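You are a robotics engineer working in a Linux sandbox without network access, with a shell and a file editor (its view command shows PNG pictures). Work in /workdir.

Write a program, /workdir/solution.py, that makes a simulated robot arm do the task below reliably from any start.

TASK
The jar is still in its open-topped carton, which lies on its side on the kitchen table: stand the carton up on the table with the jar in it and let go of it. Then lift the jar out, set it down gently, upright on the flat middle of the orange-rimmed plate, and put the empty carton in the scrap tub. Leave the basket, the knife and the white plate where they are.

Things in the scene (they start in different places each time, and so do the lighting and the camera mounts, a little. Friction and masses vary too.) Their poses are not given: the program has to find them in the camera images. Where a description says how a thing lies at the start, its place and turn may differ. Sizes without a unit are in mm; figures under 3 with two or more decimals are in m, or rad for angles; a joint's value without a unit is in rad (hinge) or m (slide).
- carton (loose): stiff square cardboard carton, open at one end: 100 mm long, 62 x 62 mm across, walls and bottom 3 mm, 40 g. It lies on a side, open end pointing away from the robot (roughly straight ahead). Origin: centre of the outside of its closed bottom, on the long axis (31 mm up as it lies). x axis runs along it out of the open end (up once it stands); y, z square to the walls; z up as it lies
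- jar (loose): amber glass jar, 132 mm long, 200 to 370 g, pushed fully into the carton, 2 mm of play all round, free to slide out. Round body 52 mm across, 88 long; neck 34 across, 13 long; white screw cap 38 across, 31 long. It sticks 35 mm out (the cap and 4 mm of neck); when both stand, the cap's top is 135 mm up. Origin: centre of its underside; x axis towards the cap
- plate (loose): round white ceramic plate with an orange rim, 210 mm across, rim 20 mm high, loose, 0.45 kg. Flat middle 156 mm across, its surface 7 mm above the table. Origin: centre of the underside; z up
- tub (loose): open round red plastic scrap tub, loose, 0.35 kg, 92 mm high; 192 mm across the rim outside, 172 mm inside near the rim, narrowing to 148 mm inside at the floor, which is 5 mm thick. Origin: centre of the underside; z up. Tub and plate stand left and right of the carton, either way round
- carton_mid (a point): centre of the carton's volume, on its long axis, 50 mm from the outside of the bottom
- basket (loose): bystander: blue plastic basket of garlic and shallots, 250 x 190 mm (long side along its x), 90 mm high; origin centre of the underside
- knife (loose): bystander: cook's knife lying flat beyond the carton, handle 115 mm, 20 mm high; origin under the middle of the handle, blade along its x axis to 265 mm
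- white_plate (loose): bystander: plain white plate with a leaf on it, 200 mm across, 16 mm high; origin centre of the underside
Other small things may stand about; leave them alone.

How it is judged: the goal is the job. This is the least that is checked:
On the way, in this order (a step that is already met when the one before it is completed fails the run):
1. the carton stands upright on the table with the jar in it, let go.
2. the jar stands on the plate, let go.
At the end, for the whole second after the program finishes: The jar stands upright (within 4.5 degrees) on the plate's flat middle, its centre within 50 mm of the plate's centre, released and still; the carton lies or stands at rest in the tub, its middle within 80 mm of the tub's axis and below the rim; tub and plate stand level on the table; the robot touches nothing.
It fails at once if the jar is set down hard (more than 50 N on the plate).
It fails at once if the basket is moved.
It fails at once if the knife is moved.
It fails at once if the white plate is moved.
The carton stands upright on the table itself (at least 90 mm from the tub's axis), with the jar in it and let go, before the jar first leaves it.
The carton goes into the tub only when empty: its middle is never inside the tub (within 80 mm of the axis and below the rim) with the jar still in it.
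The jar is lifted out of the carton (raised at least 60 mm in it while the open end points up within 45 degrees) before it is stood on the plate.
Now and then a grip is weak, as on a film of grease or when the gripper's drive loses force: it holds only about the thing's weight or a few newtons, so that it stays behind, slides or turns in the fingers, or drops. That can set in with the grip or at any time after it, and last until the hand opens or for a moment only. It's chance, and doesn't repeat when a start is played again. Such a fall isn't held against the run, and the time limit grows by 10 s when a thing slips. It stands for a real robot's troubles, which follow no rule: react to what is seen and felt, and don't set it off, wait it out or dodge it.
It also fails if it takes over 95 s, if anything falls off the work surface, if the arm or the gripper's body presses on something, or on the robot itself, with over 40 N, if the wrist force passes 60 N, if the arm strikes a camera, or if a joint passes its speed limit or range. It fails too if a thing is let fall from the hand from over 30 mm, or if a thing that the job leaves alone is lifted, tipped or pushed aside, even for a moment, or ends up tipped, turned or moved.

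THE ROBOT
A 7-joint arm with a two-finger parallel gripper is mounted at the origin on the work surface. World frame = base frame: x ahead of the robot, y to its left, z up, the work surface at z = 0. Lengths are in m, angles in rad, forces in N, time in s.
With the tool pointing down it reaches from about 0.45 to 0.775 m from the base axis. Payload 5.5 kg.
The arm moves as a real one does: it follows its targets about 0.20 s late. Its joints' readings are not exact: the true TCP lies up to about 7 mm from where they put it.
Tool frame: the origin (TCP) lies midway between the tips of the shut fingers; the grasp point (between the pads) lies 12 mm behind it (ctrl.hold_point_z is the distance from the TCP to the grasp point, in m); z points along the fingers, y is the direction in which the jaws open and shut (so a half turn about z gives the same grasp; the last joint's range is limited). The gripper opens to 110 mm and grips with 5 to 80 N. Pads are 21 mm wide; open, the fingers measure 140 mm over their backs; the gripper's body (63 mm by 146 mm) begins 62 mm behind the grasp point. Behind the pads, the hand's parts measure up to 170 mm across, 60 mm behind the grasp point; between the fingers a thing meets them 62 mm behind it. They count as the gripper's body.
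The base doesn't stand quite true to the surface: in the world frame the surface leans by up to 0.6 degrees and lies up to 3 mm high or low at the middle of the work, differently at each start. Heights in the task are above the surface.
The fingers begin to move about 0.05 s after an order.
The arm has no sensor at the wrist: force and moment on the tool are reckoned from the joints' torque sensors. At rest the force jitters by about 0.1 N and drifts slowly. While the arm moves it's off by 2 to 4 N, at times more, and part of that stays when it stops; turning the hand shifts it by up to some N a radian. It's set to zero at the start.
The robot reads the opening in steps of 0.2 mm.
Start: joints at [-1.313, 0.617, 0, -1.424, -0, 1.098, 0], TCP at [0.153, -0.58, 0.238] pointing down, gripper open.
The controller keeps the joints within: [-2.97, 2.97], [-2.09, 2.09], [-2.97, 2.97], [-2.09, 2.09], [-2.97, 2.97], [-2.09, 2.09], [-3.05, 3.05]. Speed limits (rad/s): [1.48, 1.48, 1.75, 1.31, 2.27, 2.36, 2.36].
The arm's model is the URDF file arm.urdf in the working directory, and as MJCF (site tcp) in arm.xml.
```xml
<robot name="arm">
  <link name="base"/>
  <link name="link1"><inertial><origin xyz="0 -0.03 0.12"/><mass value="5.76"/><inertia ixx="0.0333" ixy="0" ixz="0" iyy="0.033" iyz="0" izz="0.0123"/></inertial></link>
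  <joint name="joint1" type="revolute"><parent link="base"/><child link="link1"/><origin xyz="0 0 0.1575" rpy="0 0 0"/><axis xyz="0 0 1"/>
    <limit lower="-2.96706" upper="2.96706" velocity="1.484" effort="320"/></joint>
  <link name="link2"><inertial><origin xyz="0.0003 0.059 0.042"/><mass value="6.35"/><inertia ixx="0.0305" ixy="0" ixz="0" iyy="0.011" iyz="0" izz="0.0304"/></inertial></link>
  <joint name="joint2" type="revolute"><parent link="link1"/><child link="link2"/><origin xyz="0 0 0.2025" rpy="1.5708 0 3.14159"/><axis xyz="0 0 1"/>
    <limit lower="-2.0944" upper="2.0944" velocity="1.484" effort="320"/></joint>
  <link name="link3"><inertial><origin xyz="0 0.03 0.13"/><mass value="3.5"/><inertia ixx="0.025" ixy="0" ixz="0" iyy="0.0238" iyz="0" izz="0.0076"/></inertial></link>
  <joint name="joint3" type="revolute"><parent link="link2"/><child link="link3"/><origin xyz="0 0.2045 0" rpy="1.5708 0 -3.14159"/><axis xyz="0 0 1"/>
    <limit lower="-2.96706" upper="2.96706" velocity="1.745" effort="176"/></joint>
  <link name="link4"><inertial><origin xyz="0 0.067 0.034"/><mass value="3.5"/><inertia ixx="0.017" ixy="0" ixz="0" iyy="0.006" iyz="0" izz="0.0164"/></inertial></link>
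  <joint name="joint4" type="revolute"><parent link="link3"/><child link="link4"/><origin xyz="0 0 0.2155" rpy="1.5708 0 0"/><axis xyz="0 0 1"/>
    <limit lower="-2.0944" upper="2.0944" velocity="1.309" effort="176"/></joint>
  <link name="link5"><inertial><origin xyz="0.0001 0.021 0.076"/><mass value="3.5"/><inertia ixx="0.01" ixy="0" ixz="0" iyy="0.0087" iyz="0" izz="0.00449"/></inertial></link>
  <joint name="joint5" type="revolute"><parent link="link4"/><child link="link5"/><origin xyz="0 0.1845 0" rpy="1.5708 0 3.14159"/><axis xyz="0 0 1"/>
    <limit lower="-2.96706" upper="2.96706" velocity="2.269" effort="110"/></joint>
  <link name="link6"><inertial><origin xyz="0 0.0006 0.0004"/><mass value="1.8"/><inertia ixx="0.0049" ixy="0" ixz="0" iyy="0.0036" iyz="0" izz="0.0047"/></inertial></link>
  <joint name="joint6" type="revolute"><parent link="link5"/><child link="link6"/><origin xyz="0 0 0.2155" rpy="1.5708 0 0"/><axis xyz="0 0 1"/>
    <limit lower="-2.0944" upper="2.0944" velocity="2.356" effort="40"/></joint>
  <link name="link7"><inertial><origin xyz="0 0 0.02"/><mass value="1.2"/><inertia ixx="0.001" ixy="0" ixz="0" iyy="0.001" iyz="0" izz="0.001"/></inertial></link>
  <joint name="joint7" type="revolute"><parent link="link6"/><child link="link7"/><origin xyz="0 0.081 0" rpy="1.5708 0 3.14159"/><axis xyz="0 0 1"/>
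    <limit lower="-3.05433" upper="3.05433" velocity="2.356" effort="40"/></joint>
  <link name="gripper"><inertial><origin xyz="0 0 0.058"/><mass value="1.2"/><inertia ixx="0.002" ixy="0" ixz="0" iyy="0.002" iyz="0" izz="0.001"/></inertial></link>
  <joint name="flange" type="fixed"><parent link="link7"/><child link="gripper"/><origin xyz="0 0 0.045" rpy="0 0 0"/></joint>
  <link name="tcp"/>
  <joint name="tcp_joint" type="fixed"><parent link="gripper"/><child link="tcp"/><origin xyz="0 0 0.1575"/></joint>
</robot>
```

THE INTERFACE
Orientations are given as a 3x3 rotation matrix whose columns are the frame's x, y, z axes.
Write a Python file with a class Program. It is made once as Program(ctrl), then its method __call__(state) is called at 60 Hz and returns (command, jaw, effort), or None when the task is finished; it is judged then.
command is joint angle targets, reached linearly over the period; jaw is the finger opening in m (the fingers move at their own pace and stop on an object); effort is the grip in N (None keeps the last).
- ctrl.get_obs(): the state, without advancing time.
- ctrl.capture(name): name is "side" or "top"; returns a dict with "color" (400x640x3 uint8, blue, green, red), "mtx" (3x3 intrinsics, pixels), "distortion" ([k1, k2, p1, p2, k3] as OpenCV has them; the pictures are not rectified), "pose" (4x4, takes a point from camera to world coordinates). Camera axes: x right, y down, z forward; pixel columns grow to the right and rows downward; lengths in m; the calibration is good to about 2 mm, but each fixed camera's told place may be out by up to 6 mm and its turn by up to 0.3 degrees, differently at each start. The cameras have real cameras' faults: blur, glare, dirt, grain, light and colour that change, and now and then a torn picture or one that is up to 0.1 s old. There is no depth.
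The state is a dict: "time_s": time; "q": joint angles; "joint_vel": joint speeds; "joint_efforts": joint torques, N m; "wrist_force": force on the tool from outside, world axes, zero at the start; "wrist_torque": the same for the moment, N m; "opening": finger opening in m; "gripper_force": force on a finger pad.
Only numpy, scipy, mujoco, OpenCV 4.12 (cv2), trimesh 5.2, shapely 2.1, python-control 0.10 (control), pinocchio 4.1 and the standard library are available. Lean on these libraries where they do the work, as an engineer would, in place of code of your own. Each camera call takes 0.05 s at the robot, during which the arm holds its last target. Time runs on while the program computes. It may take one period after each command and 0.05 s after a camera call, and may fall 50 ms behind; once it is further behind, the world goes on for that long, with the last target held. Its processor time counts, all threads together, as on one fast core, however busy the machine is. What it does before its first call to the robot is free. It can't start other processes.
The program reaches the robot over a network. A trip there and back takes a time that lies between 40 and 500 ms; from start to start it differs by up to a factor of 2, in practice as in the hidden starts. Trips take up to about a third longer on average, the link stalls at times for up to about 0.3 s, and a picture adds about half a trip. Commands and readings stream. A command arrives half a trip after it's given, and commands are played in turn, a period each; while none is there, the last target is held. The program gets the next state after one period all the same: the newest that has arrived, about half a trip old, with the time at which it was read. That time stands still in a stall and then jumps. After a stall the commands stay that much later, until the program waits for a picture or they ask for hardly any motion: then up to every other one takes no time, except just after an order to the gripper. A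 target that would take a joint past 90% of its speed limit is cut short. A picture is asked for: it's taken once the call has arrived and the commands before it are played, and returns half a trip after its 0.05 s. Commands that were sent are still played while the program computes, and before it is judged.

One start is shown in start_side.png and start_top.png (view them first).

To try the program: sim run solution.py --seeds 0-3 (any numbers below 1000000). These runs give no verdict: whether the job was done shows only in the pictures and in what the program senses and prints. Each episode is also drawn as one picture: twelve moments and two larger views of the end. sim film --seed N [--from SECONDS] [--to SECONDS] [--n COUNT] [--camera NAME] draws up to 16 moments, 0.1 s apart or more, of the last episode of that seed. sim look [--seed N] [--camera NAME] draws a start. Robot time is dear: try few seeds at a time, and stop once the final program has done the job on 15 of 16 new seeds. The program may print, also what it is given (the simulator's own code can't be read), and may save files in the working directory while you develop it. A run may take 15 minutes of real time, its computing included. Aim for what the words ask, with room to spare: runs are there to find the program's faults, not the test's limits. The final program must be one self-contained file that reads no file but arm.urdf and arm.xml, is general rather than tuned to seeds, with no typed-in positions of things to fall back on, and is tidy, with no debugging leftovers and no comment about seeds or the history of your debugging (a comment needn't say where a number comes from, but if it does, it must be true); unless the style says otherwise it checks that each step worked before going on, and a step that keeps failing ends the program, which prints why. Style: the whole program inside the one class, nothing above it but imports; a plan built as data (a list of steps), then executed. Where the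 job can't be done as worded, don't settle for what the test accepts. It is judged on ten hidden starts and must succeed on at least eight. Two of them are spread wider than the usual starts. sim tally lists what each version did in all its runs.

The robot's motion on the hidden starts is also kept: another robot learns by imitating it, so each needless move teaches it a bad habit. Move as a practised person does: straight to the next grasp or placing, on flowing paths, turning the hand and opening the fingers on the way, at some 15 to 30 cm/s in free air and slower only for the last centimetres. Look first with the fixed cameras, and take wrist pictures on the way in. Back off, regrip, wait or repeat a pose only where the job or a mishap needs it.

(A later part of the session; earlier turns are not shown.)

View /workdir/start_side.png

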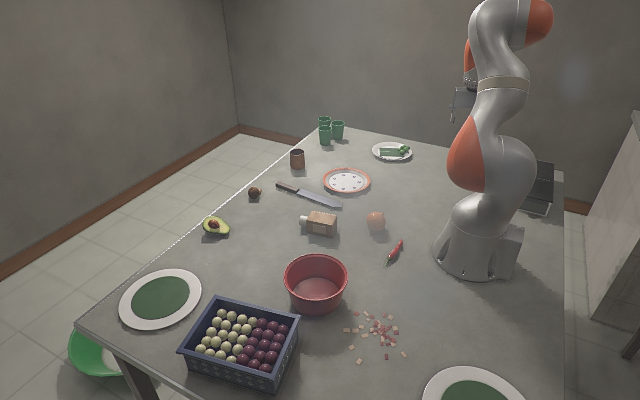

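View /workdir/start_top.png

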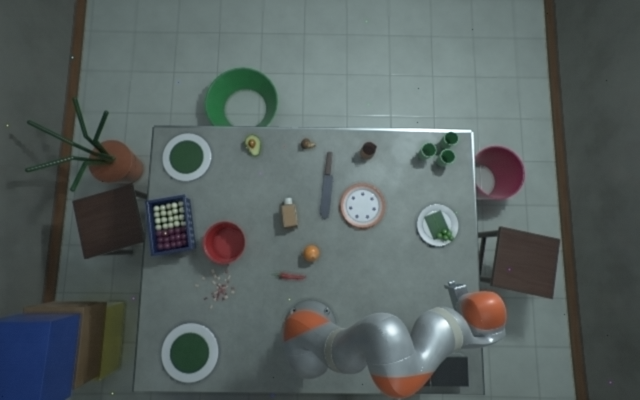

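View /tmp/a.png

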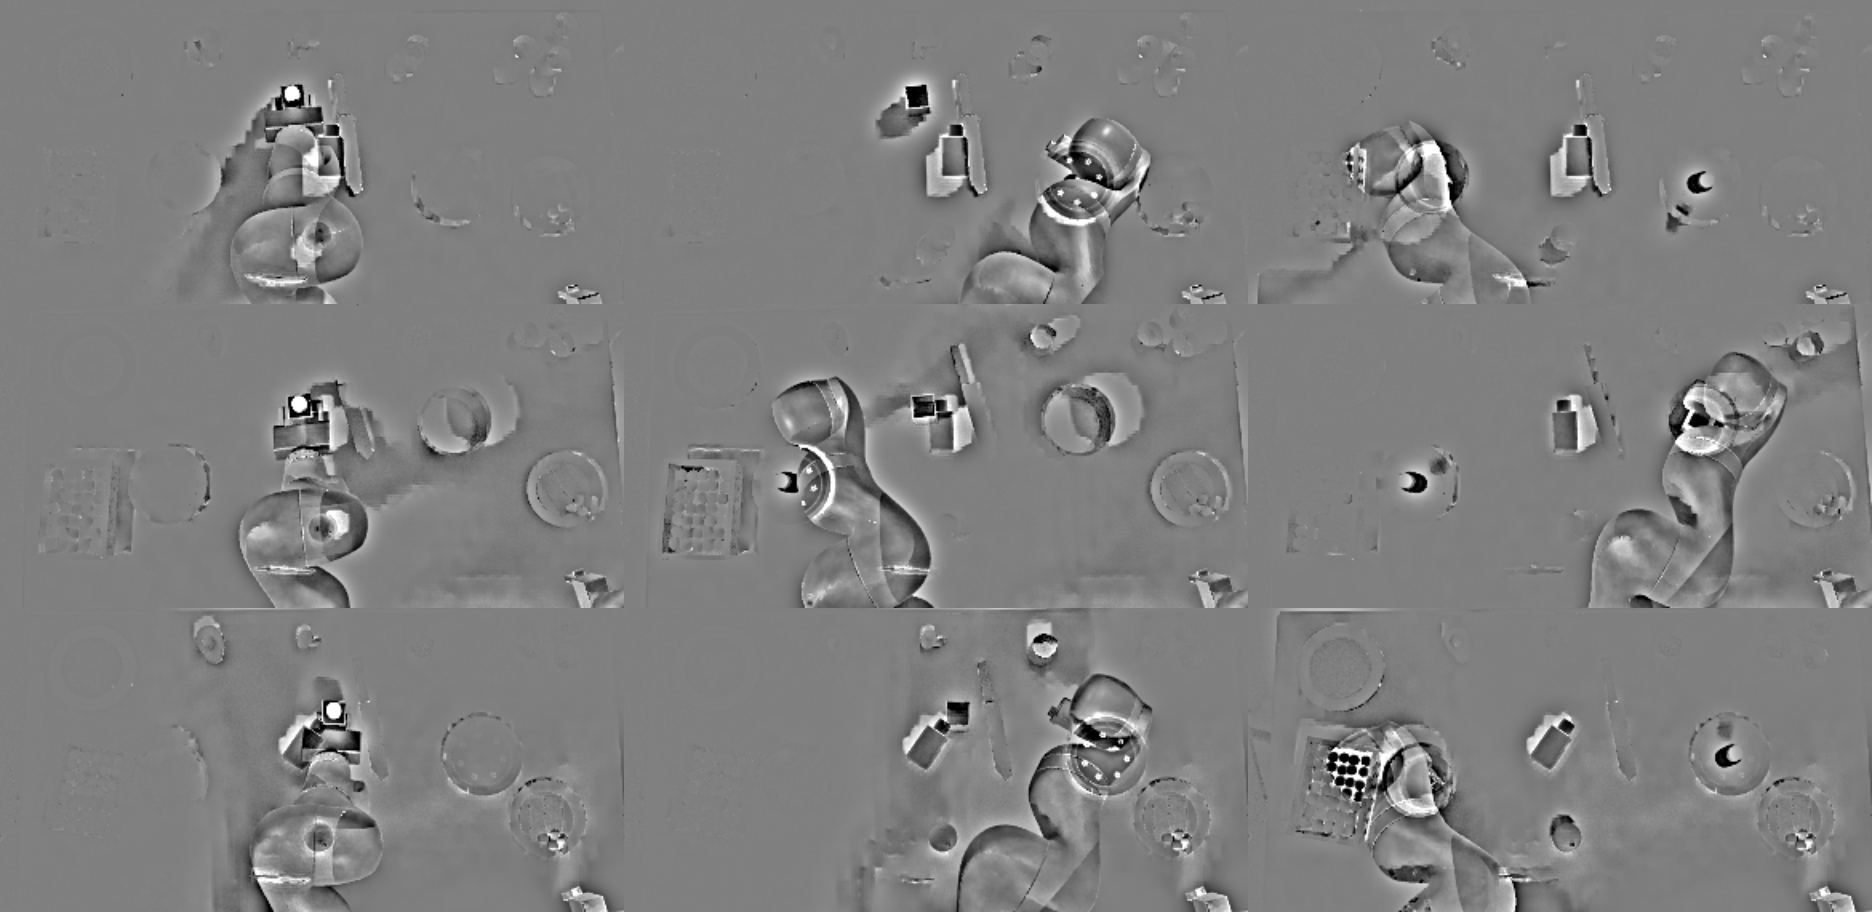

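```bash
cd /workdir && python dev/zoom.py 117 side 270,185,390,255 3.6 4.0 4.4 4.8; cp /tmp/a.png /tmp/z.png; sed -i 's/cap_z116/cap_z117/' dev/logged2.py; sim run dev/logged2.py --seeds 117 | head -1;  sed 's/z116/z117/' dev/one.py > dev/one7.py; echo "print(p._sidestep('carton',p.GRIPS['packed carton']),p.knife.bounds)" >> dev/one7.py; python dev/one7.py
```

View /tmp/z.png

View /tmp/a.png

```text
seed 117: ran (1.76 s)
[ 0.561 -0.009  0.042  0.034 -0.745] [0.694 0.059 0.058 0.085 0.826] True
[ 0.561 -0.009  0.042  0.034 -0.4  ] [0.694 0.059 0.058 0.085 1.171] True
[ 0.561 -0.009  0.042  0.034 -0.2  ] [0.694 0.059 0.058 0.085 1.18 ] True
[ 0.561 -0.009  0.042  0.034 -0.745] [0.696 0.054 0.058 0.585 0.826] True
[ 0.561 -0.009  0.042  0.034 -0.4  ] [0.696 0.054 0.058 0.585 1.171] True
[ 0.561 -0.009  0.042  0.034 -0.2  ] [0.696 0.054 0.058 0.585 1.18 ] True
[ 0.561 -0.009  0.042  0.034 -0.745] [ 0.695  0.064  0.058 -0.415  0.826] True
[ 0.561 -0.009  0.042  0.034 -0.4  ] [ 0.695  0.064  0.058 -0.415  1.171] True
[ 0.561 -0.009  0.042  0.034 -0.2  ] [ 0.695  0.064  0.058 -0.415  1.18 ] True
chosen [ 0.561 -0.009  0.042  0.034 -0.745] [0.694 0.059 0.058 0.085 0.826]
{'carton': array([ 0.539, -0.028,  0.034,  0.   ]), 'jar': array([ 0.539, -0.028,  0.034,  0.   ])} [0.487 0.342] [ 0.475 -0.355] {'top': array([ 0.   , -0.003,  0.   ]), 'side': array([-0.003,  0.009,  0.   ])}
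[-0.001  0.018] (0.42399913836688685, -0.13216898766877308, 0.7860008616331131, -0.03783101233122693)
```

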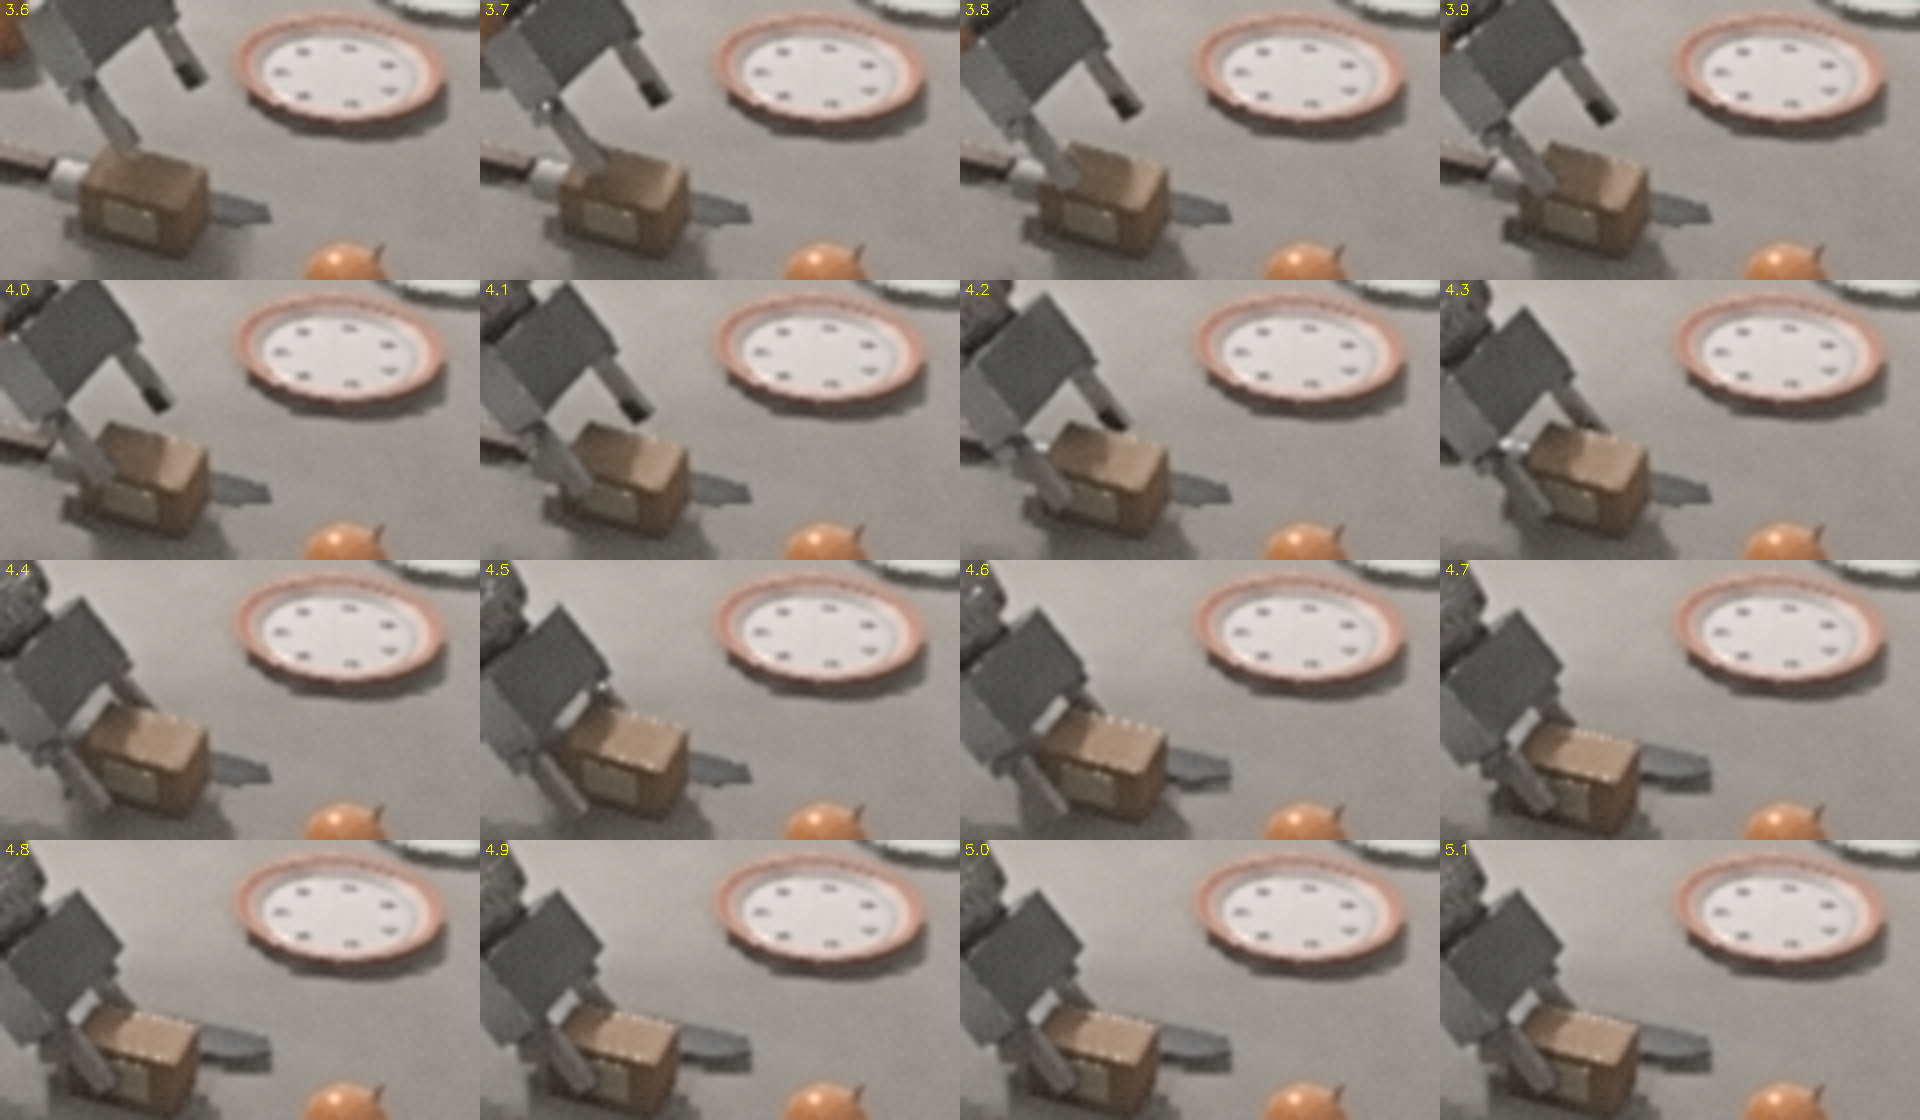

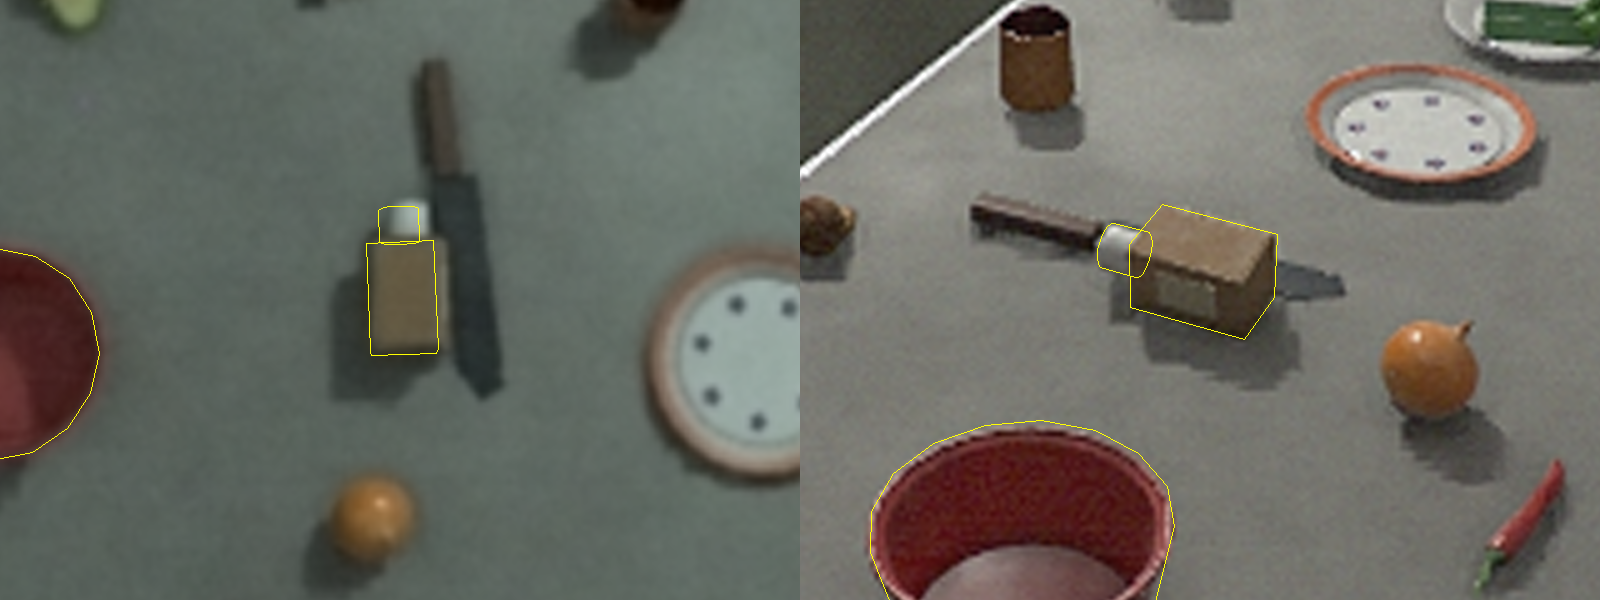

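```bash
cd /workdir && python dev/starts.py > /tmp/before.txt; cp solution.py dev/v21.py; python - <<'E'
import sys;sys.path.insert(0,'dev')
from ed import R
R('''        fits = [(view, self._fit(box, rough, (0, 1, 2), [view])[0]) for view in self.views]
        fits = [(view, fit) for view, fit in fits if self._agreement(box, fit, [view]) > 0.55]
''','''        tuned = [self._tuned_to_carton(view, rough) for view in self.views]
        fits = [(view, self._fit(box, rough, (0, 1, 2), [view])[0]) for view in tuned]
        fits = [(view, fit) for view, fit in fits if self._agreement(box, fit, [view]) > 0.65]
''')
R('''self._fit(box, np.r_[point, rough[2:]], (2,))[0][2]''','''self._fit(box, np.r_[point, rough[2:]], (2,), [view for view, _ in fits])[0][2]''')
R('''    def _find_dishes(self):''','''    def _tuned_to_carton(self, view, place):
        """The view with its evidence for card judged by the tint that the carton has in this very picture."""
        evidence, tints = view.evidence.copy(), view.tones[..., 1:]
        inside = self._mask(view, self.shapes["carton"], place, 1) * evidence[..., self.SEEN] > 0
        if inside.any():
            tint = np.median(tints[inside], 0)
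            share = tints @ tint / max(tint @ tint, 0.06 ** 2)
            evidence[..., self.CARD] = np.interp(share, (0.2, 0.8, 1.6, 2.2), (0, 1, 1, 0)) * evidence[..., self.SEEN]
        return SimpleNamespace(**{**vars(view), "evidence": evidence})

    def _find_dishes(self):''')
E
cat > dev/fitview.py <<'E'
from off import *
t=[]
for i,f in enumerate(sorted(glob.glob('data/cap_*.pkl'))):
    o=dict(pickle.load(open(f,'rb'))[:2]);p=mk(o);p.q=Q0;ag=p._agreement;A=[]
    p._agreement=lambda *a:(A.append(ag(*a)),A[-1])[1];p._find_at_start();r=[]
    for v in p.views:
        im=cv2.resize(o[v.name]['color'],None,fx=4,fy=4,interpolation=2)
        for _,pts in p._posed(p.shapes['packed carton'],p.place['carton']): cv2.polylines(im,[cv2.convexHull((p._project(v,pts)*4+2).astype('i4'))],True,(0,255,255))
        u=(p._project(v,np.r_[p.place['carton'][:2],.03])*4).astype(int);r.append(im[u[1]-95:u[1]+75,u[0]-(65 if v.name=='top' else 100):u[0]+(65 if v.name=='top' else 80)])
    a=np.hstack(r);cv2.putText(a,'%d %.2f %.2f'%(i,*A[:2]),(2,12),0,.45,(0,0,255));t.append(a)
while len(t)%6:t.append(t[0]*0)
cv2.imwrite('/tmp/a.png',np.vstack([np.hstack(t[i:i+6]) for i in range(0,len(t),6)]))
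E
python dev/starts.py > /tmp/after.txt; paste <(cut -c1-30 /tmp/before.txt) <(grep -o ' d \[[^]]*\]' /tmp/before.txt) <(cut -c8-30 /tmp/after.txt) <(grep -o ' d \[[^]]*\]' /tmp/after.txt); python dev/fitview.py
```

View /tmp/a.png

```text
0 0.34 [ 0.499 -0.022]   16 ag	 d [ 0. -8.]	[ 0.498 -0.021]   17 ag	 d [ 2. -9.]
1 0.30 [ 0.563 -0.101]    6 ag	 d [2. 3.]	[ 0.563 -0.1  ]    6 ag	 d [2. 3.]
2 0.32 [0.575 0.003]    4 agr 	 d [3. 9.]	[0.575 0.003]    5 agr 	 d [ 3. 11.]
3 0.32 [ 0.484 -0.129]  -23 ag	 d [-9.  8.]	[ 0.484 -0.129]  -22 ag	 d [-9.  8.]
4 0.31 [0.575 0.088]   -2 agr 	 d [4. 3.]	[0.574 0.089]   -2 agr 	 d [3. 5.]
5 0.29 [ 0.58  -0.094]  -22 ag	 d [2. 8.]	[ 0.579 -0.094]  -21 ag	 d [1. 9.]
6 0.31 [0.477 0.065]    7 agr 	 d [ 6. -2.]	[0.476 0.065]    7 agr 	 d [ 6. -1.]
7 0.29 [ 0.559 -0.042]  -27 ag	 d [8. 5.]	[ 0.559 -0.041]  -24 ag	 d [7. 4.]
8 0.30 [0.51  0.017]   16 agr 	 d [-9. 24.]	[0.51  0.019]   17 agr 	 d [-10.  23.]
9 0.31 [ 0.463 -0.161]   -4 ag	 d [0. 0.]	[ 0.46  -0.162]   -8 ag	 d [8. 4.]
10 0.30 [0.48  0.023]   -1 agr	 d [-0.  9.]	 [0.48  0.023]   -3 agr	 d [-1. 10.]
11 0.30 [0.515 0.109]  -22 agr	 d [ 4. -7.]	 [0.516 0.109]  -21 agr	 d [ 3. -6.]
12 0.31 [0.549 0.081]   -0 agr	 d [-7. -4.]	 [0.549 0.08 ]   -0 agr	 d [-8. -3.]
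13 0.46 [0.592 0.114]   43 agr	 d [10. -8.]	 [0.592 0.113]   43 agr	 d [ 8. -7.]
14 0.31 [ 0.456 -0.046]  -53 a	 d [-3.  1.]	 [ 0.456 -0.046]  -52 a	 d [-4.  2.]
15 0.34 [ 0.579 -0.133]   11 a	 d [ 14. -10.]	 [ 0.579 -0.134]    9 a	 d [14. -8.]
16 0.29 [ 0.651 -0.019]  -19 a	 d [ 14. -18.]	 [ 0.649 -0.019]  -19 a	 d [ 14. -18.]
17 0.29 [0.462 0.1  ]  -12 agr	 d [-3.  4.]	 [0.462 0.099]  -13 agr	 d [-5.  5.]
18 0.30 [0.499 0.075]  -20 agr	 d [  8. -12.]	 [0.499 0.075]  -20 agr	 d [  6. -12.]
19 0.29 [0.509 0.034]   16 agr	 d [10. -0.]	 [0.508 0.034]   15 agr	 d [11.  0.]
20 0.30 [ 0.577 -0.003]  -21 a	 d [-10.  -2.]	 [ 0.577 -0.003]  -18 a	 d [-11.  -3.]
21 0.30 [0.624 0.025]    1 agr	 d [-1.  2.]	 [0.623 0.025]    1 agr	 d [-1.  3.]
22 0.30 [ 0.528 -0.001]  -15 a	 d [-5.  5.]	 [ 0.527 -0.002]  -16 a	 d [-5.  6.]
23 0.29 [ 0.504 -0.059]   15 a	 d [ 13. -13.]	 [ 0.505 -0.058]   15 a	 d [ 11. -14.]
24 0.29 [ 0.514 -0.018]   13 a	 d [ 7. -3.]	 [ 0.513 -0.018]   13 a	 d [ 8. -1.]
25 0.30 [ 0.576 -0.095]   -3 a	 d [-8.  5.]	 [ 0.576 -0.095]   -2 a	 d [-9.  6.]
26 0.30 [ 0.47  -0.117]    5 a	 d [12.  3.]	 [ 0.47  -0.117]    4 a	 d [11.  4.]
27 0.34 [0.52  0.132]  -18 agr	 d [0. 0.]	 [0.522 0.126]  -14 agr	 d [ 10. -19.]
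28 0.32 [ 0.522 -0.09 ]  -11 a	 d [ 2. 11.]	 [ 0.521 -0.09 ]  -12 a	 d [-1.  9.]
29 0.31 [0.564 0.112]   35 agr	 d [-6. -7.]	 [0.564 0.112]   35 agr	 d [-7. -7.]
30 0.43 [0.552 0.09 ]   23 agr	 d [14. -4.]	 [0.552 0.09 ]   19 agr	 d [15. -3.]
31 0.28 [0.451 0.072]  -28 agr	 d [  6. -10.]	 [0.451 0.072]  -26 agr	 d [  6. -10.]
32 0.28 [0.568 0.072]  -20 agr	 d [-5.  6.]	 [0.569 0.072]  -17 agr	 d [-6.  7.]
33 0.27 [ 0.528 -0.071]   24 a	 d [-6.  6.]	 [ 0.527 -0.07 ]   24 a	 d [-5.  5.]
34 0.27 [0.481 0.018]   10 agr	 d [0. 0.]	 [0.483 0.016]    8 agr	 d [ 0. -1.]
35 0.30 [0.507 0.06 ]   29 agr	 d [10. -5.]	 [0.507 0.06 ]   28 agr	 d [10. -5.]
36 0.29 [0.596 0.002]  -18 agr	 d [ 2. -1.]	 [0.596 0.002]  -18 agr	 d [ 2. -1.]
37 0.29 [ 0.574 -0.029]   31 a	 d [-1. -1.]	 [ 0.575 -0.029]   30 a	 d [-4. -0.]
38 0.29 [ 0.585 -0.111]  -35 a	 d [0. 0.]	 [ 0.586 -0.111]  -31 a	 d [0. 0.]
39 0.40 [0.514 0.111]   19 agr	 d [ 0. -0.]	 [0.508 0.121]   27 agr	 d [ 10. -14.]
40 0.28 [ 0.539 -0.028]    2 a	 d [  3. -12.]	 [ 0.54  -0.029]    2 a	 d [  3. -11.]
```

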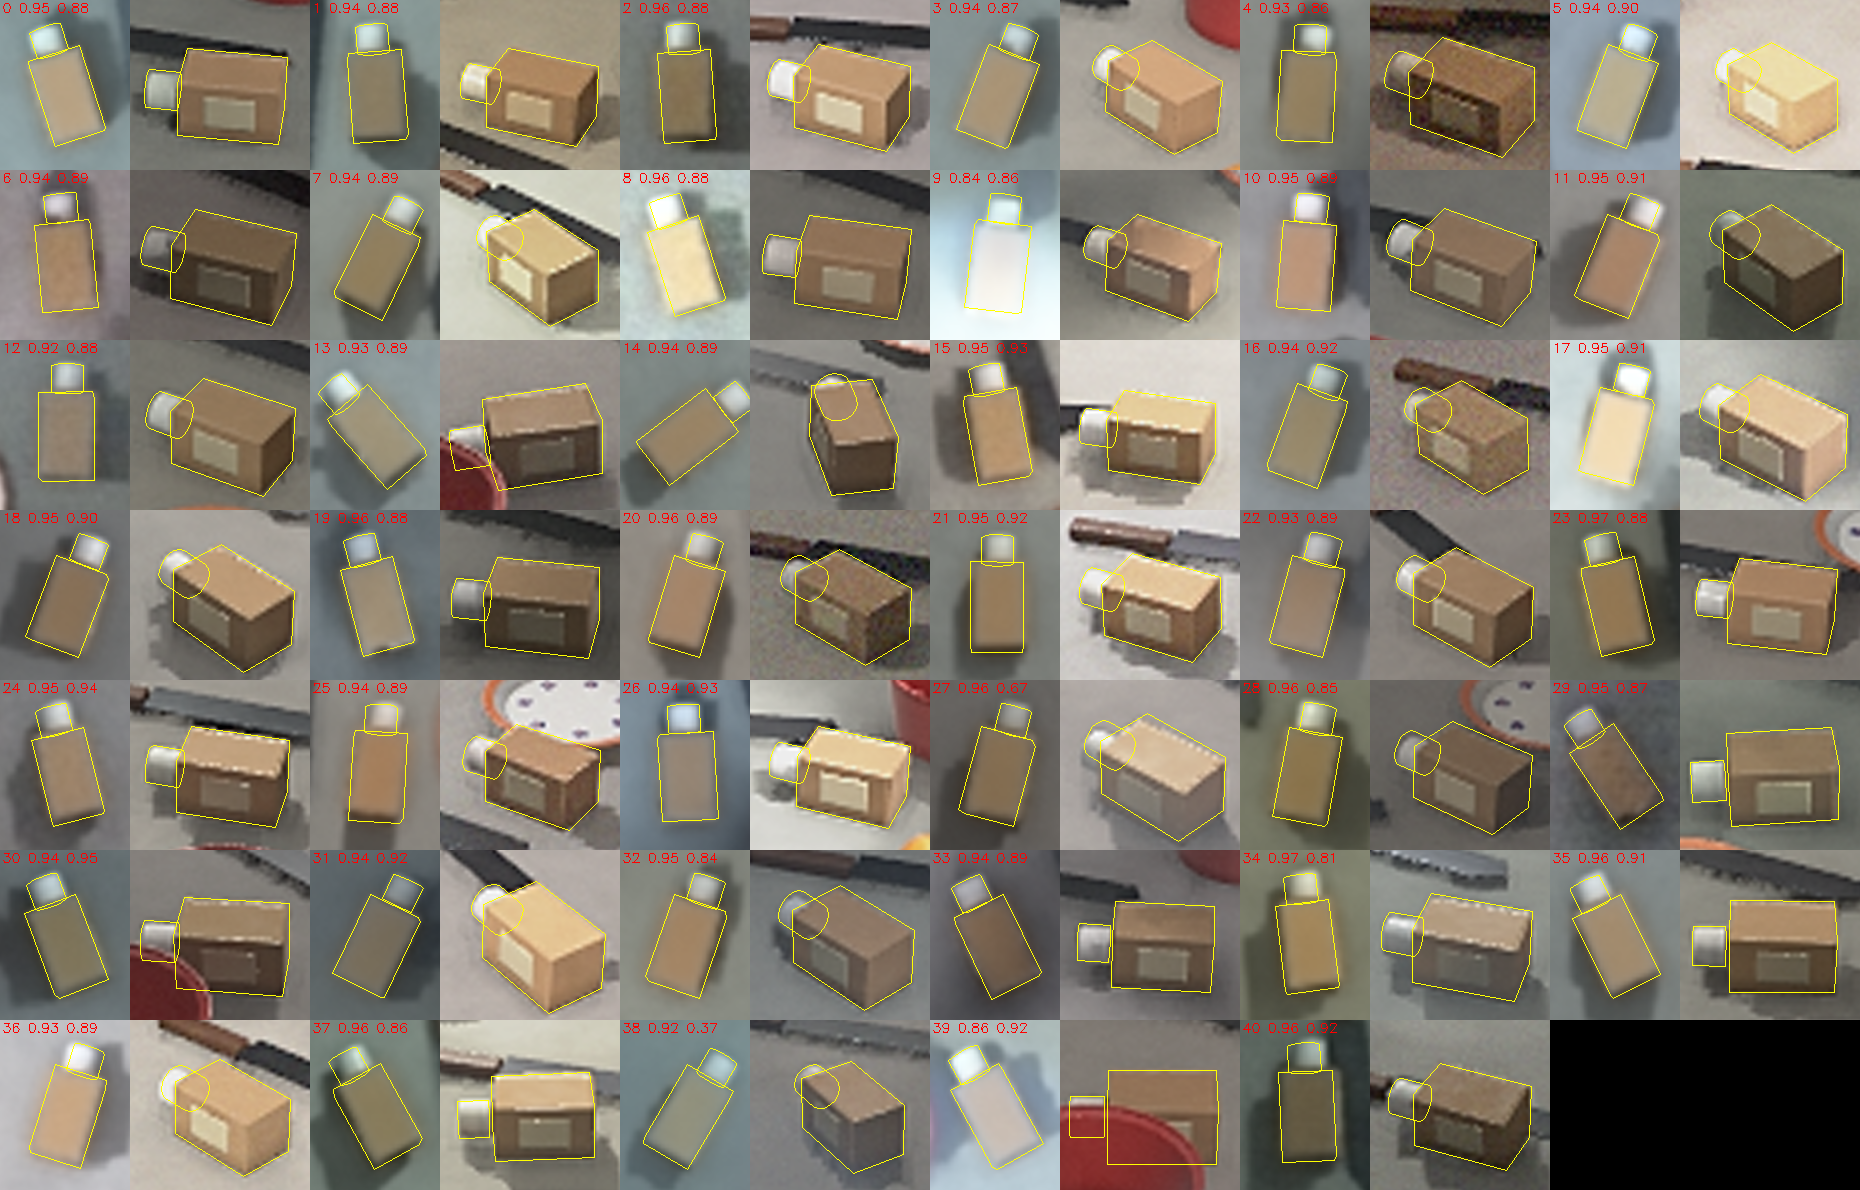

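```bash
cd /workdir && python - <<'E'
import sys;sys.path.insert(0,'dev')
from ed import R
R("            view.evidence[view.tub] = 0\n","            view.evidence[view.tub] *= np.arange(5) == self.RED\n")
R('''        self.knife = self._find_knife()
''','''        self.knife = self._find_knife()
        self._find_dishes()    # once more, now that the cameras agree
''')
R('''        height = self._support(point) + grip.height
        spot =''','''        point += self._shy_of_tub(name, grip, point)
        height = self._support(point) + grip.height
        spot =''')
R('''    def _sidestep(self, name, grip):''','''    def _shy_of_tub(self, name, grip, point):
        """The offset of a grasp beside the tub that takes the nearer finger down the middle of the slot."""
        away = self._across(name, self.tub)
        play = (grip.gap - self.WIDTH[name]) / 2
        room = np.linalg.norm(point - (grip.gap / 2 + self.FINGER) * away - self.tub) - self.TUB.radius
        return np.clip((play - room) / 2, 0, 0.7 * play) * away

    def _sidestep(self, name, grip):''')
R('''        place = self.place[name]
        footprint = shapely.MultiPoint(self._posed(self.shapes[name], place)[0][1][:, :2]).convex_hull
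        nearest = shapely.shortest_line(self.knife, footprint.centroid).coords[0]
        across = self._unit(place[2] + self.UP)
        size = np.clip(0.03 - footprint.distance(self.knife), 0, 0.375 * (grip.gap - self.WIDTH[name]))
        return np.copysign(size, (place[:2] - nearest) @ across) * across
''','''        footprint = shapely.MultiPoint(self._posed(self.shapes[name], self.place[name])[0][1][:, :2]).convex_hull
        away = self._across(name, shapely.shortest_line(self.knife, footprint.centroid).coords[0])
        play = (grip.gap - self.WIDTH[name]) / 2
        return np.clip(0.03 - footprint.distance(self.knife), 0, 0.75 * play) * away

    def _across(self, name, point):
        """The direction square to a lying thing that leads away from a point."""
        across = self._unit(self.place[name][2] + self.UP)
        return across if (self.place[name][:2] - point) @ across > 0 else -across
''')
R("side * (grip.gap / 2 + 0.015), 0.012)","side * (grip.gap / 2 + self.FINGER), 0.012)")
R("    TOUCH_FORCE = 5.0\n","    FINGER = 0.015         # its thickness\n    TOUCH_FORCE = 5.0\n")
E
python dev/one.py | tail -2; python dev/starts.py > /tmp/after2.txt; grep -c FAIL /tmp/after2.txt; diff <(cut -d' ' -f1,3- /tmp/after.txt | grep -o 'end.*') <(grep -o 'end.*' /tmp/after2.txt) | head -30
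cat > dev/shy.py <<'E'
from off import *
for i,f in enumerate(sorted(glob.glob('data/cap_*.pkl'))):
    o=dict(pickle.load(open(f,'rb'))[:2]);p=mk(o);p.q=Q0;p._find_at_start();c=p.place['carton'];s=p._shy_of_tub('carton',p.GRIPS['packed carton'],c[:2]+.022*p._unit(c[2]))
    if s.any(): print(i,s*1e3,p.tub)
E
python dev/shy.py; cat solution.py dev/logger.py > dev/logged.py; sim run dev/logged.py --seeds 116; sim tally | tail -2;  echo "#" >> dev/logged.py; sim run dev/logged.py --seeds 117; sim tally | tail -2
```

```text
chosen [ 0.533  0.12   0.042  0.479 -0.2  ] [0.65  0.01  0.058 0.523 1.18 ]
{'carton': array([0.508, 0.121, 0.479, 0.   ]), 'jar': array([0.508, 0.121, 0.479, 0.   ])} [0.497 0.287] [ 0.57 -0.27] {'top': array([ 0.003, -0.004,  0.   ]), 'side': array([-0.006,  0.01 ,  0.   ])}
0
9,10c9,10
< end [0.639 0.108] 0.00 0.79 r 0.63 0.68
< end [ 0.639 -0.108] -0.00 0.79 r 0.54 0.62
---
> end [0.639 0.108] 0.00 0.79 r 0.63 0.69
> end [ 0.639 -0.108] -0.00 0.79 r 0.53 0.62
12c12
< end [0.649 0.03 ] 0.00 0.79 r 0.58 0.64
---
> end [0.649 0.03 ] 0.00 0.79 r 0.58 0.63
14c14
< end [0.646 0.079] -2.63 -1.18 r 0.69 0.47
---
> end [0.646 0.079] -2.63 -1.18 r 0.69 0.46
18c18
< end [ 0.649 -0.01 ] 0.00 0.79 r 0.71 0.67
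---
> end [ 0.649 -0.01 ] 0.00 0.79 r 0.71 0.68
20,21c20,21
< end [ 0.649 -0.034] 0.00 0.79 r 0.55 0.66
< end [ 0.649 -0.01 ] 0.00 1.00 r 0.54 0.66
---
> end [ 0.649 -0.034] 0.00 0.79 r 0.55 0.67
> end [ 0.649 -0.01 ] 0.00 1.00 r 0.53 0.66
24c24
< end [ 0.649 -0.03 ] -0.00 0.79 r 0.48 0.53
---
> end [ 0.649 -0.03 ] -0.00 0.79 r 0.48 0.52
27,28c27,28
< end [ 0.649 -0.025] 0.00 0.79 r 0.50 0.68
39 [  6.107 -11.747] [0.497 0.287]
seed 116: stopped at 4.73 s: the force at the wrist passed 60 N (4.73 s, 0.37 s of it while the program computed)
  peaks (forces smoothed over 0.04 s; joint_speed as a share of its limit): {'wrist_N': 66.33, 'joint_speed': 0.35}
  printed:
    log 18969971981
seed 116 drawn, picture: /workdir/pics/film_142_116.png
1 run
version 24, dev/logged.py: 1 runs, on seeds 116; peak wrist force 66 N, highest fall 0 mm, largest shift of a thing to be left alone 0 mm
The program as it stands hasn't run.
seed 117: ran (37.41 s, 0.58 s of it while the program computed)
  peaks (forces smoothed over 0.04 s; joint_speed as a share of its limit): {'wrist_N': 27.08, 'joint_speed': 0.7}
  printed:
    log 18982138673
    9.2 s, stand the carton up: the carton turned in the fingers, to 15 degrees
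     found {'carton': [0.67, 0.059, 0.08, 0.0], 'jar': [0.675, 0.059, 0.08, 0.0]} True
     upright z 70.1 table 2.3 shift [ 4.8 -5.9] views 1 [0.683 0.04  0.058 1.571]
     landed jar dz -5.2
     jar agreement 0.83
     landed carton dz 0.5
     jar agreement 0.62
     tub score 9.3
    Done: the jar stands on the plate and the carton is in the tub.
      0.0:survey 0.0:grasp_to_turn 4.7:turn_upright 7.0:leave_standing 9.2:survey 12.4:grasp_to_turn 16.4:turn_upright 20.2:leave_standing 20.4:grasp_from_above 22.5:carry_to 27.6:release 27.8:check_jar_on_plate 27.8:grasp_from_above 31.2:carry_to 34.5:release 34.7:withdraw 35.7:check_carton_in_tub
seed 117 drawn, picture: /workdir/pics/film_143_117.png
1 run
version 25, dev/logged.py: 1 runs, on seeds 117; peak wrist force 27 N, highest fall 0 mm, largest shift of a thing to be left alone 8 mm
The program as it stands hasn't run.
```

```bash
cd /workdir && cat > dev/seq.py <<'E'
import sys,subprocess,cv2,numpy as np
seed,cam,box=sys.argv[1],sys.argv[2],[int(v) for v in sys.argv[3].split(',')]
ims=[]
for a in sys.argv[4:]:
    a,b=map(float,a.split('-'));f=subprocess.run(f'sim film --seed {seed} --from {a} --to {b} --n 4 --camera {cam}',shell=True,capture_output=True,text=True).stdout.split()[-1]
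    im=cv2.imread(f)
    for k in range(4):
        t=im[k//2*450:,k%2*600:][box[1]:box[3],box[0]:box[2]];t=cv2.resize(t,(int(sys.argv[3].split(',')[4]),int(box[4]*t.shape[0]/t.shape[1])),interpolation=cv2.INTER_CUBIC);cv2.putText(t,'%.1f'%(a+(b-a)*k/3),(4,14),0,.5,(0,255,255));ims.append(t)
n=4 if box[4]>300 else 8
cv2.imwrite('/tmp/a.png',np.vstack([np.hstack(ims[i:i+n]) for i in range(0,len(ims),n)]))
E
python dev/seq.py 117 top 280,175,340,275,240 0-0.3 1-37; cp /tmp/a.png /tmp/z.png
cat solution.py > dev/live.py; cat >> dev/live.py <<'E'

_B=Program
class Program(_B):
    def __call__(s,st):
        r=_B.__call__(s,st);s.n=getattr(s,'n',0)+1
        if 4.2<st['time_s']<5.3 and s.n%2: print('%.2f'%st['time_s'],(s._forward(st['q'])[0]*1e3).round(1),(s.pose[:3]*1e3).round(),np.round(st['wrist_force'],1),np.round(st['wrist_torque'],2),round(st['opening'],4))
        return r
E
sim run dev/live.py --seeds 116; python dev/seq.py 116 side 250,200,370,290,480 4.4-4.7
```

View /tmp/z.png

View /tmp/a.png

```text
seed 116: stopped at 4.69 s: the force at the wrist passed 60 N (4.69 s, 0.33 s of it while the program computed)
  peaks (forces smoothed over 0.04 s; joint_speed as a share of its limit): {'wrist_N': 66.34, 'joint_speed': 0.35}
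  printed:
    4.21 [540.5  94.  101.4] [533. 120.  60.] [-2.4  2.4  1.2] [ 0.25 -0.43  0.06] 0.11
    4.25 [538.7 101.1  97.5] [533. 120.  56.] [-1.2  3.5  2. ] [ 0.23 -0.34  0.04] 0.11
    4.28 [537.6 105.7  94.1] [533. 120.  52.] [-1.5  2.9  1.5] [ 0.24 -0.37  0.05] 0.11
    4.32 [536.7 109.2  90.4] [533. 120.  49.] [-2.1  2.9 -0.2] [ 0.16 -0.37  0.07] 0.11
    4.35 [535.9 112.   86.5] [533. 120.  46.] [-1.5  2.   0.4] [ 0.2  -0.36  0.05] 0.11
    4.38 [535.4 113.6  83.5] [533. 120.  44.] [-1.   2.8  1.2] [ 0.12 -0.34  0.06] 0.11
    4.41 [535.  115.2  79.4] [533. 120.  43.] [-1.4  2.   1.3] [ 0.14 -0.4   0.08] 0.11
    4.44 [534.7 116.4  75.3] [533. 120.  42.] [-1.9  2.6  1.6] [ 0.09 -0.47  0.12] 0.11
    4.48 [534.3 117.5  70.1] [533. 120.  42.] [-1.3  1.4  0.7] [ 0.13 -0.39  0.07] 0.11
    4.50 [534.2 117.8  68. ] [533. 120.  42.] [-0.9  2.3  1. ] [ 0.09 -0.39  0.09] 0.11
    4.54 [534.  118.5  63. ] [533. 120.  42.] [-0.9  2.3  0.1] [ 0.03 -0.38  0.11] 0.11
    4.58 [533.9 118.9  58.4] [533. 120.  42.] [-1.8  1.7 -0.3] [ 0.06 -0.48  0.14] 0.11
    4.62 [533.7 119.1  55.1] [533. 120.  42.] [-1.6  1.6 -0. ] [ 0.08 -0.46  0.11] 0.11
    4.64 [533.7 119.2  52.9] [533. 120.  42.] [-0.8  1.1  3.9] [ 0.27 -0.28  0.11] 0.11
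seed 116 drawn, picture: /workdir/pics/film_144_116.png
1 run
```

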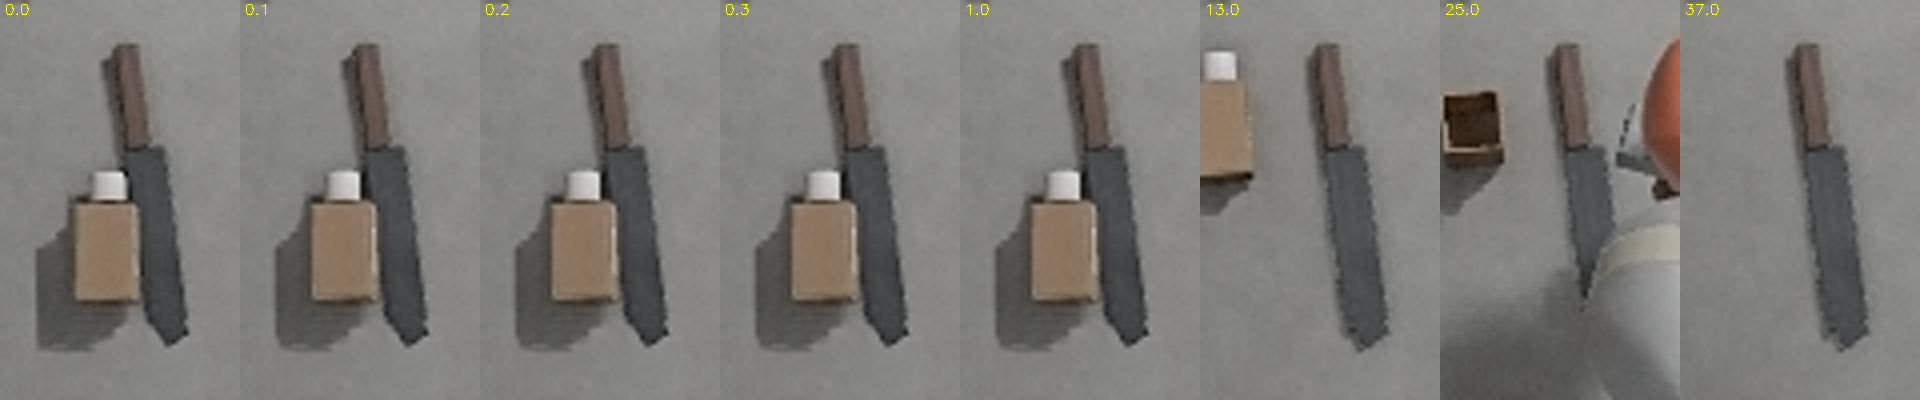

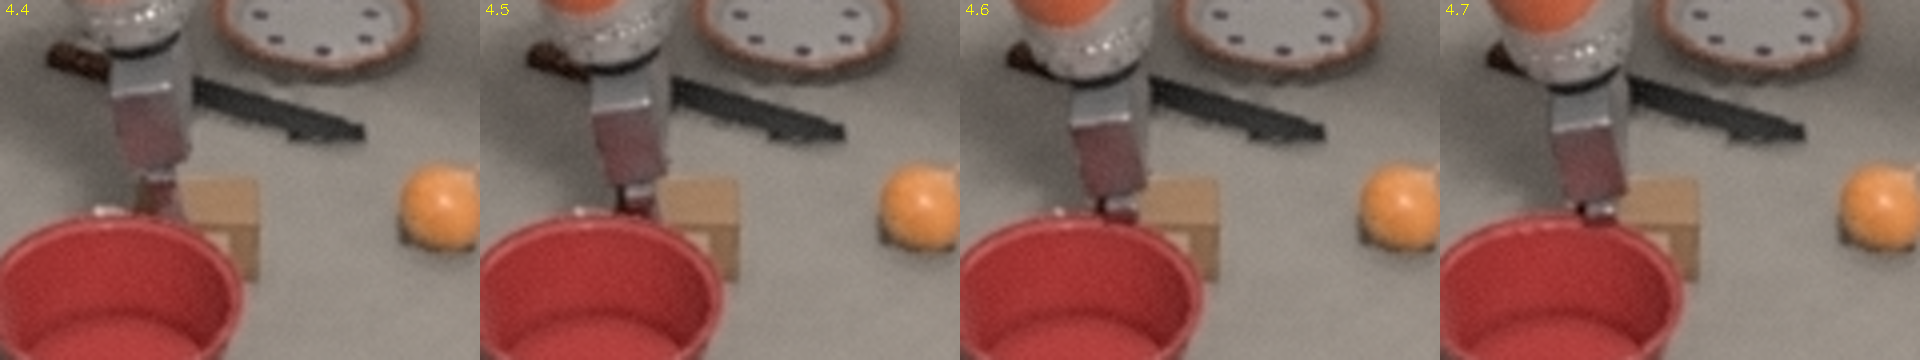

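```bash
cd /workdir && python - <<'E'
import sys,re;sys.path.insert(0,'dev')
import ed
from ed import R
s=ed.s
R(s[s.index("    def _shy_of_tub"):s.index("    def _across")],'''    def _way_down(self, name, grip, point):
        """Where the hand is, (x, y) each, as it comes astride a lying thing, starts down again, and grasps.

        Beside the tub the nearer finger goes down the middle of the slot, and nudges the thing out until
        the knuckles clear the rim. Beside the knife the hand ends off-centre, so that the closing fingers
        draw the thing away from the blade and cannot shove it in.
        """
        footprint = shapely.MultiPoint(self._posed(self.shapes[name], self.place[name])[0][1][:, :2]).convex_hull
        from_knife = self._across(name, shapely.shortest_line(self.knife, footprint.centroid).coords[0])
        from_tub = self._across(name, self.tub)
        play = (grip.gap - self.WIDTH[name]) / 2
        room = np.linalg.norm(point - grip.gap / 2 * from_tub - self.tub) - self.TUB.radius
        slot = point + np.clip((play + self.FINGER - room) / 2, 0, 0.7 * play) * from_tub
        clear = point + max(self.KNUCKLE + 0.015 - room, 0) * from_tub
        return slot, clear, clear + np.clip(0.03 - footprint.distance(self.knife), 0, 0.75 * play) * from_knife

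''')
R('''        point += self._shy_of_tub(name, grip, point)
''','''        slot, clear, point = self._way_down(name, grip, point)
''')
R('''        sidestep = np.r_[self._sidestep(name, grip), 0, 0, 0]
''','')
R(", -side * lean] + sidestep",", -side * lean]")
R('''self._reach(start, sidestep, creep=name == "jar")''','''self._reach(start, slot, clear, creep=name == "jar")''')
s=ed.s
R(s[s.index("    def _reach"):s.index("    def _landing")],'''    def _reach(self, goal, slot=None, clear=None, creep=False):
        """Legs that bring the open fingers over a grasp and down onto it, by way of `slot` and `clear` if given."""
        def over(point, rise):
            return np.r_[goal[:2] if point is None else point, goal[2] + rise, goal[3:]]

        legs = [(pose, self.TRAVEL) for pose in self._route(self.pose, over(slot, 0.05), 0.016, 0.06)]
        speed = self.APPROACH if np.array_equal(slot, clear) else 0.05
        legs += [(over(slot, 0.023), speed), (over(clear, 0.023), speed)]
        return legs + ([(over(None, 0.014), 0.06), (goal, 0.7 * self.CREEP)] if creep else [(goal, speed)])

''')
R('''                        + [(0, side * (grip.gap / 2 + self.FINGER), 0.012) for side in (-1, 1)])''','''                        + [(x, side * (grip.gap / 2 + part), z) for x in (-0.01, 0.01) for side in (-1, 1)
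                           for part, z in ((self.FINGER, 0.012), (self.KNUCKLE, -0.038))])''')
R("    FINGER = 0.015         # its thickness\n","    FINGER, KNUCKLE = 0.015, 0.030    # how far they stand out beyond the pad's face\n")
E
awk 'length>120' solution.py; python dev/one.py | tail -2; python dev/starts.py > /tmp/after3.txt; grep -c FAIL /tmp/after3.txt; diff <(grep -o 'end.* r' /tmp/after2.txt) <(grep -o 'end.* r' /tmp/after3.txt); python dev/lowpath.py | tail -c 200; cat solution.py dev/logger.py > dev/logged.py; sim run dev/logged.py --seeds 116; sim tally | tail -2
```

```text
chosen [ 0.543  0.101  0.042  0.479 -0.2  ] [0.654 0.03  0.058 0.045 1.18 ]
{'carton': array([0.508, 0.121, 0.479, 0.   ]), 'jar': array([0.508, 0.121, 0.479, 0.   ])} [0.497 0.287] [ 0.57 -0.27] {'top': array([ 0.003, -0.004,  0.   ]), 'side': array([-0.006,  0.01 ,  0.   ])}
0
16c16
< end [0.694 0.01 ] 0.00 1.07 r
---
> end [0.694 0.01 ] 0.00 1.04 r
23,24c23,24
< end [0.649 0.005] 0.00 0.79 r
< end [ 0.649 -0.03 ] -0.00 0.79 r
---
> end [0.649 0.01 ] 0.00 0.79 r
> end [ 0.649 -0.034] 0.00 0.79 r
32c32
< end [0.644 0.064] 0.00 0.79 r
---
> end [0.644 0.079] -0.00 0.79 r
38c38
< end [ 0.679 -0.02 ] 0.00 0.98 r
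---
> end [ 0.694 -0.015] 0.00 1.02 r
40,41c40,41
< end [0.65 0.01] 0.51 1.18 r
< end [0.694 0.054] 0.00 0.83 r
---
> end [0.654 0.03 ] -0.00 1.18 r
> end [0.639 0.108] 0.00 0.82 r
 28 [1000, 47]; 29 [1000, 69]; 30 [43, 1000]; 31 [42, 1000]; 32 [1000, 85]; 33 [1000, 54]; 34 [1000, 49]; 35 [1000, 48]; 36 [1000, 67]; 37 [1000, 1000]; 38 [1000, 1000]; 39 [43, 1000]; 40 [42, 1000]; seed 116: ran (25.47 s, 0.28 s of it while the program computed)
  peaks (forces smoothed over 0.04 s; joint_speed as a share of its limit): {'wrist_N': 22.48, 'joint_speed': 0.7}
  printed:
    log 19213179641
     upright z 85.9 table 0.0 shift [ 3.1 -3.7] views 2 [0.643 0.031 0.046 1.571]
     landed jar dz -2.2
     jar agreement 0.82
     landed carton dz -1.5
     jar agreement 0.60
     tub score 34.1
    Done: the jar stands on the plate and the carton is in the tub.
      0.0:survey 0.0:grasp_to_turn 6.1:turn_upright 8.5:leave_standing 9.7:grasp_from_above 12.1:carry_to 16.3:release 16.6:check_jar_on_plate 16.6:grasp_from_above 19.5:carry_to 22.7:release 22.9:withdraw 23.8:check_carton_in_tub
seed 116 drawn, picture: /workdir/pics/film_145_116.png
1 run
version 27, dev/logged.py: 1 runs, on seeds 116; peak wrist force 22 N, highest fall 0 mm, largest shift of a thing to be left alone 0 mm
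The program as it stands hasn't run.
```

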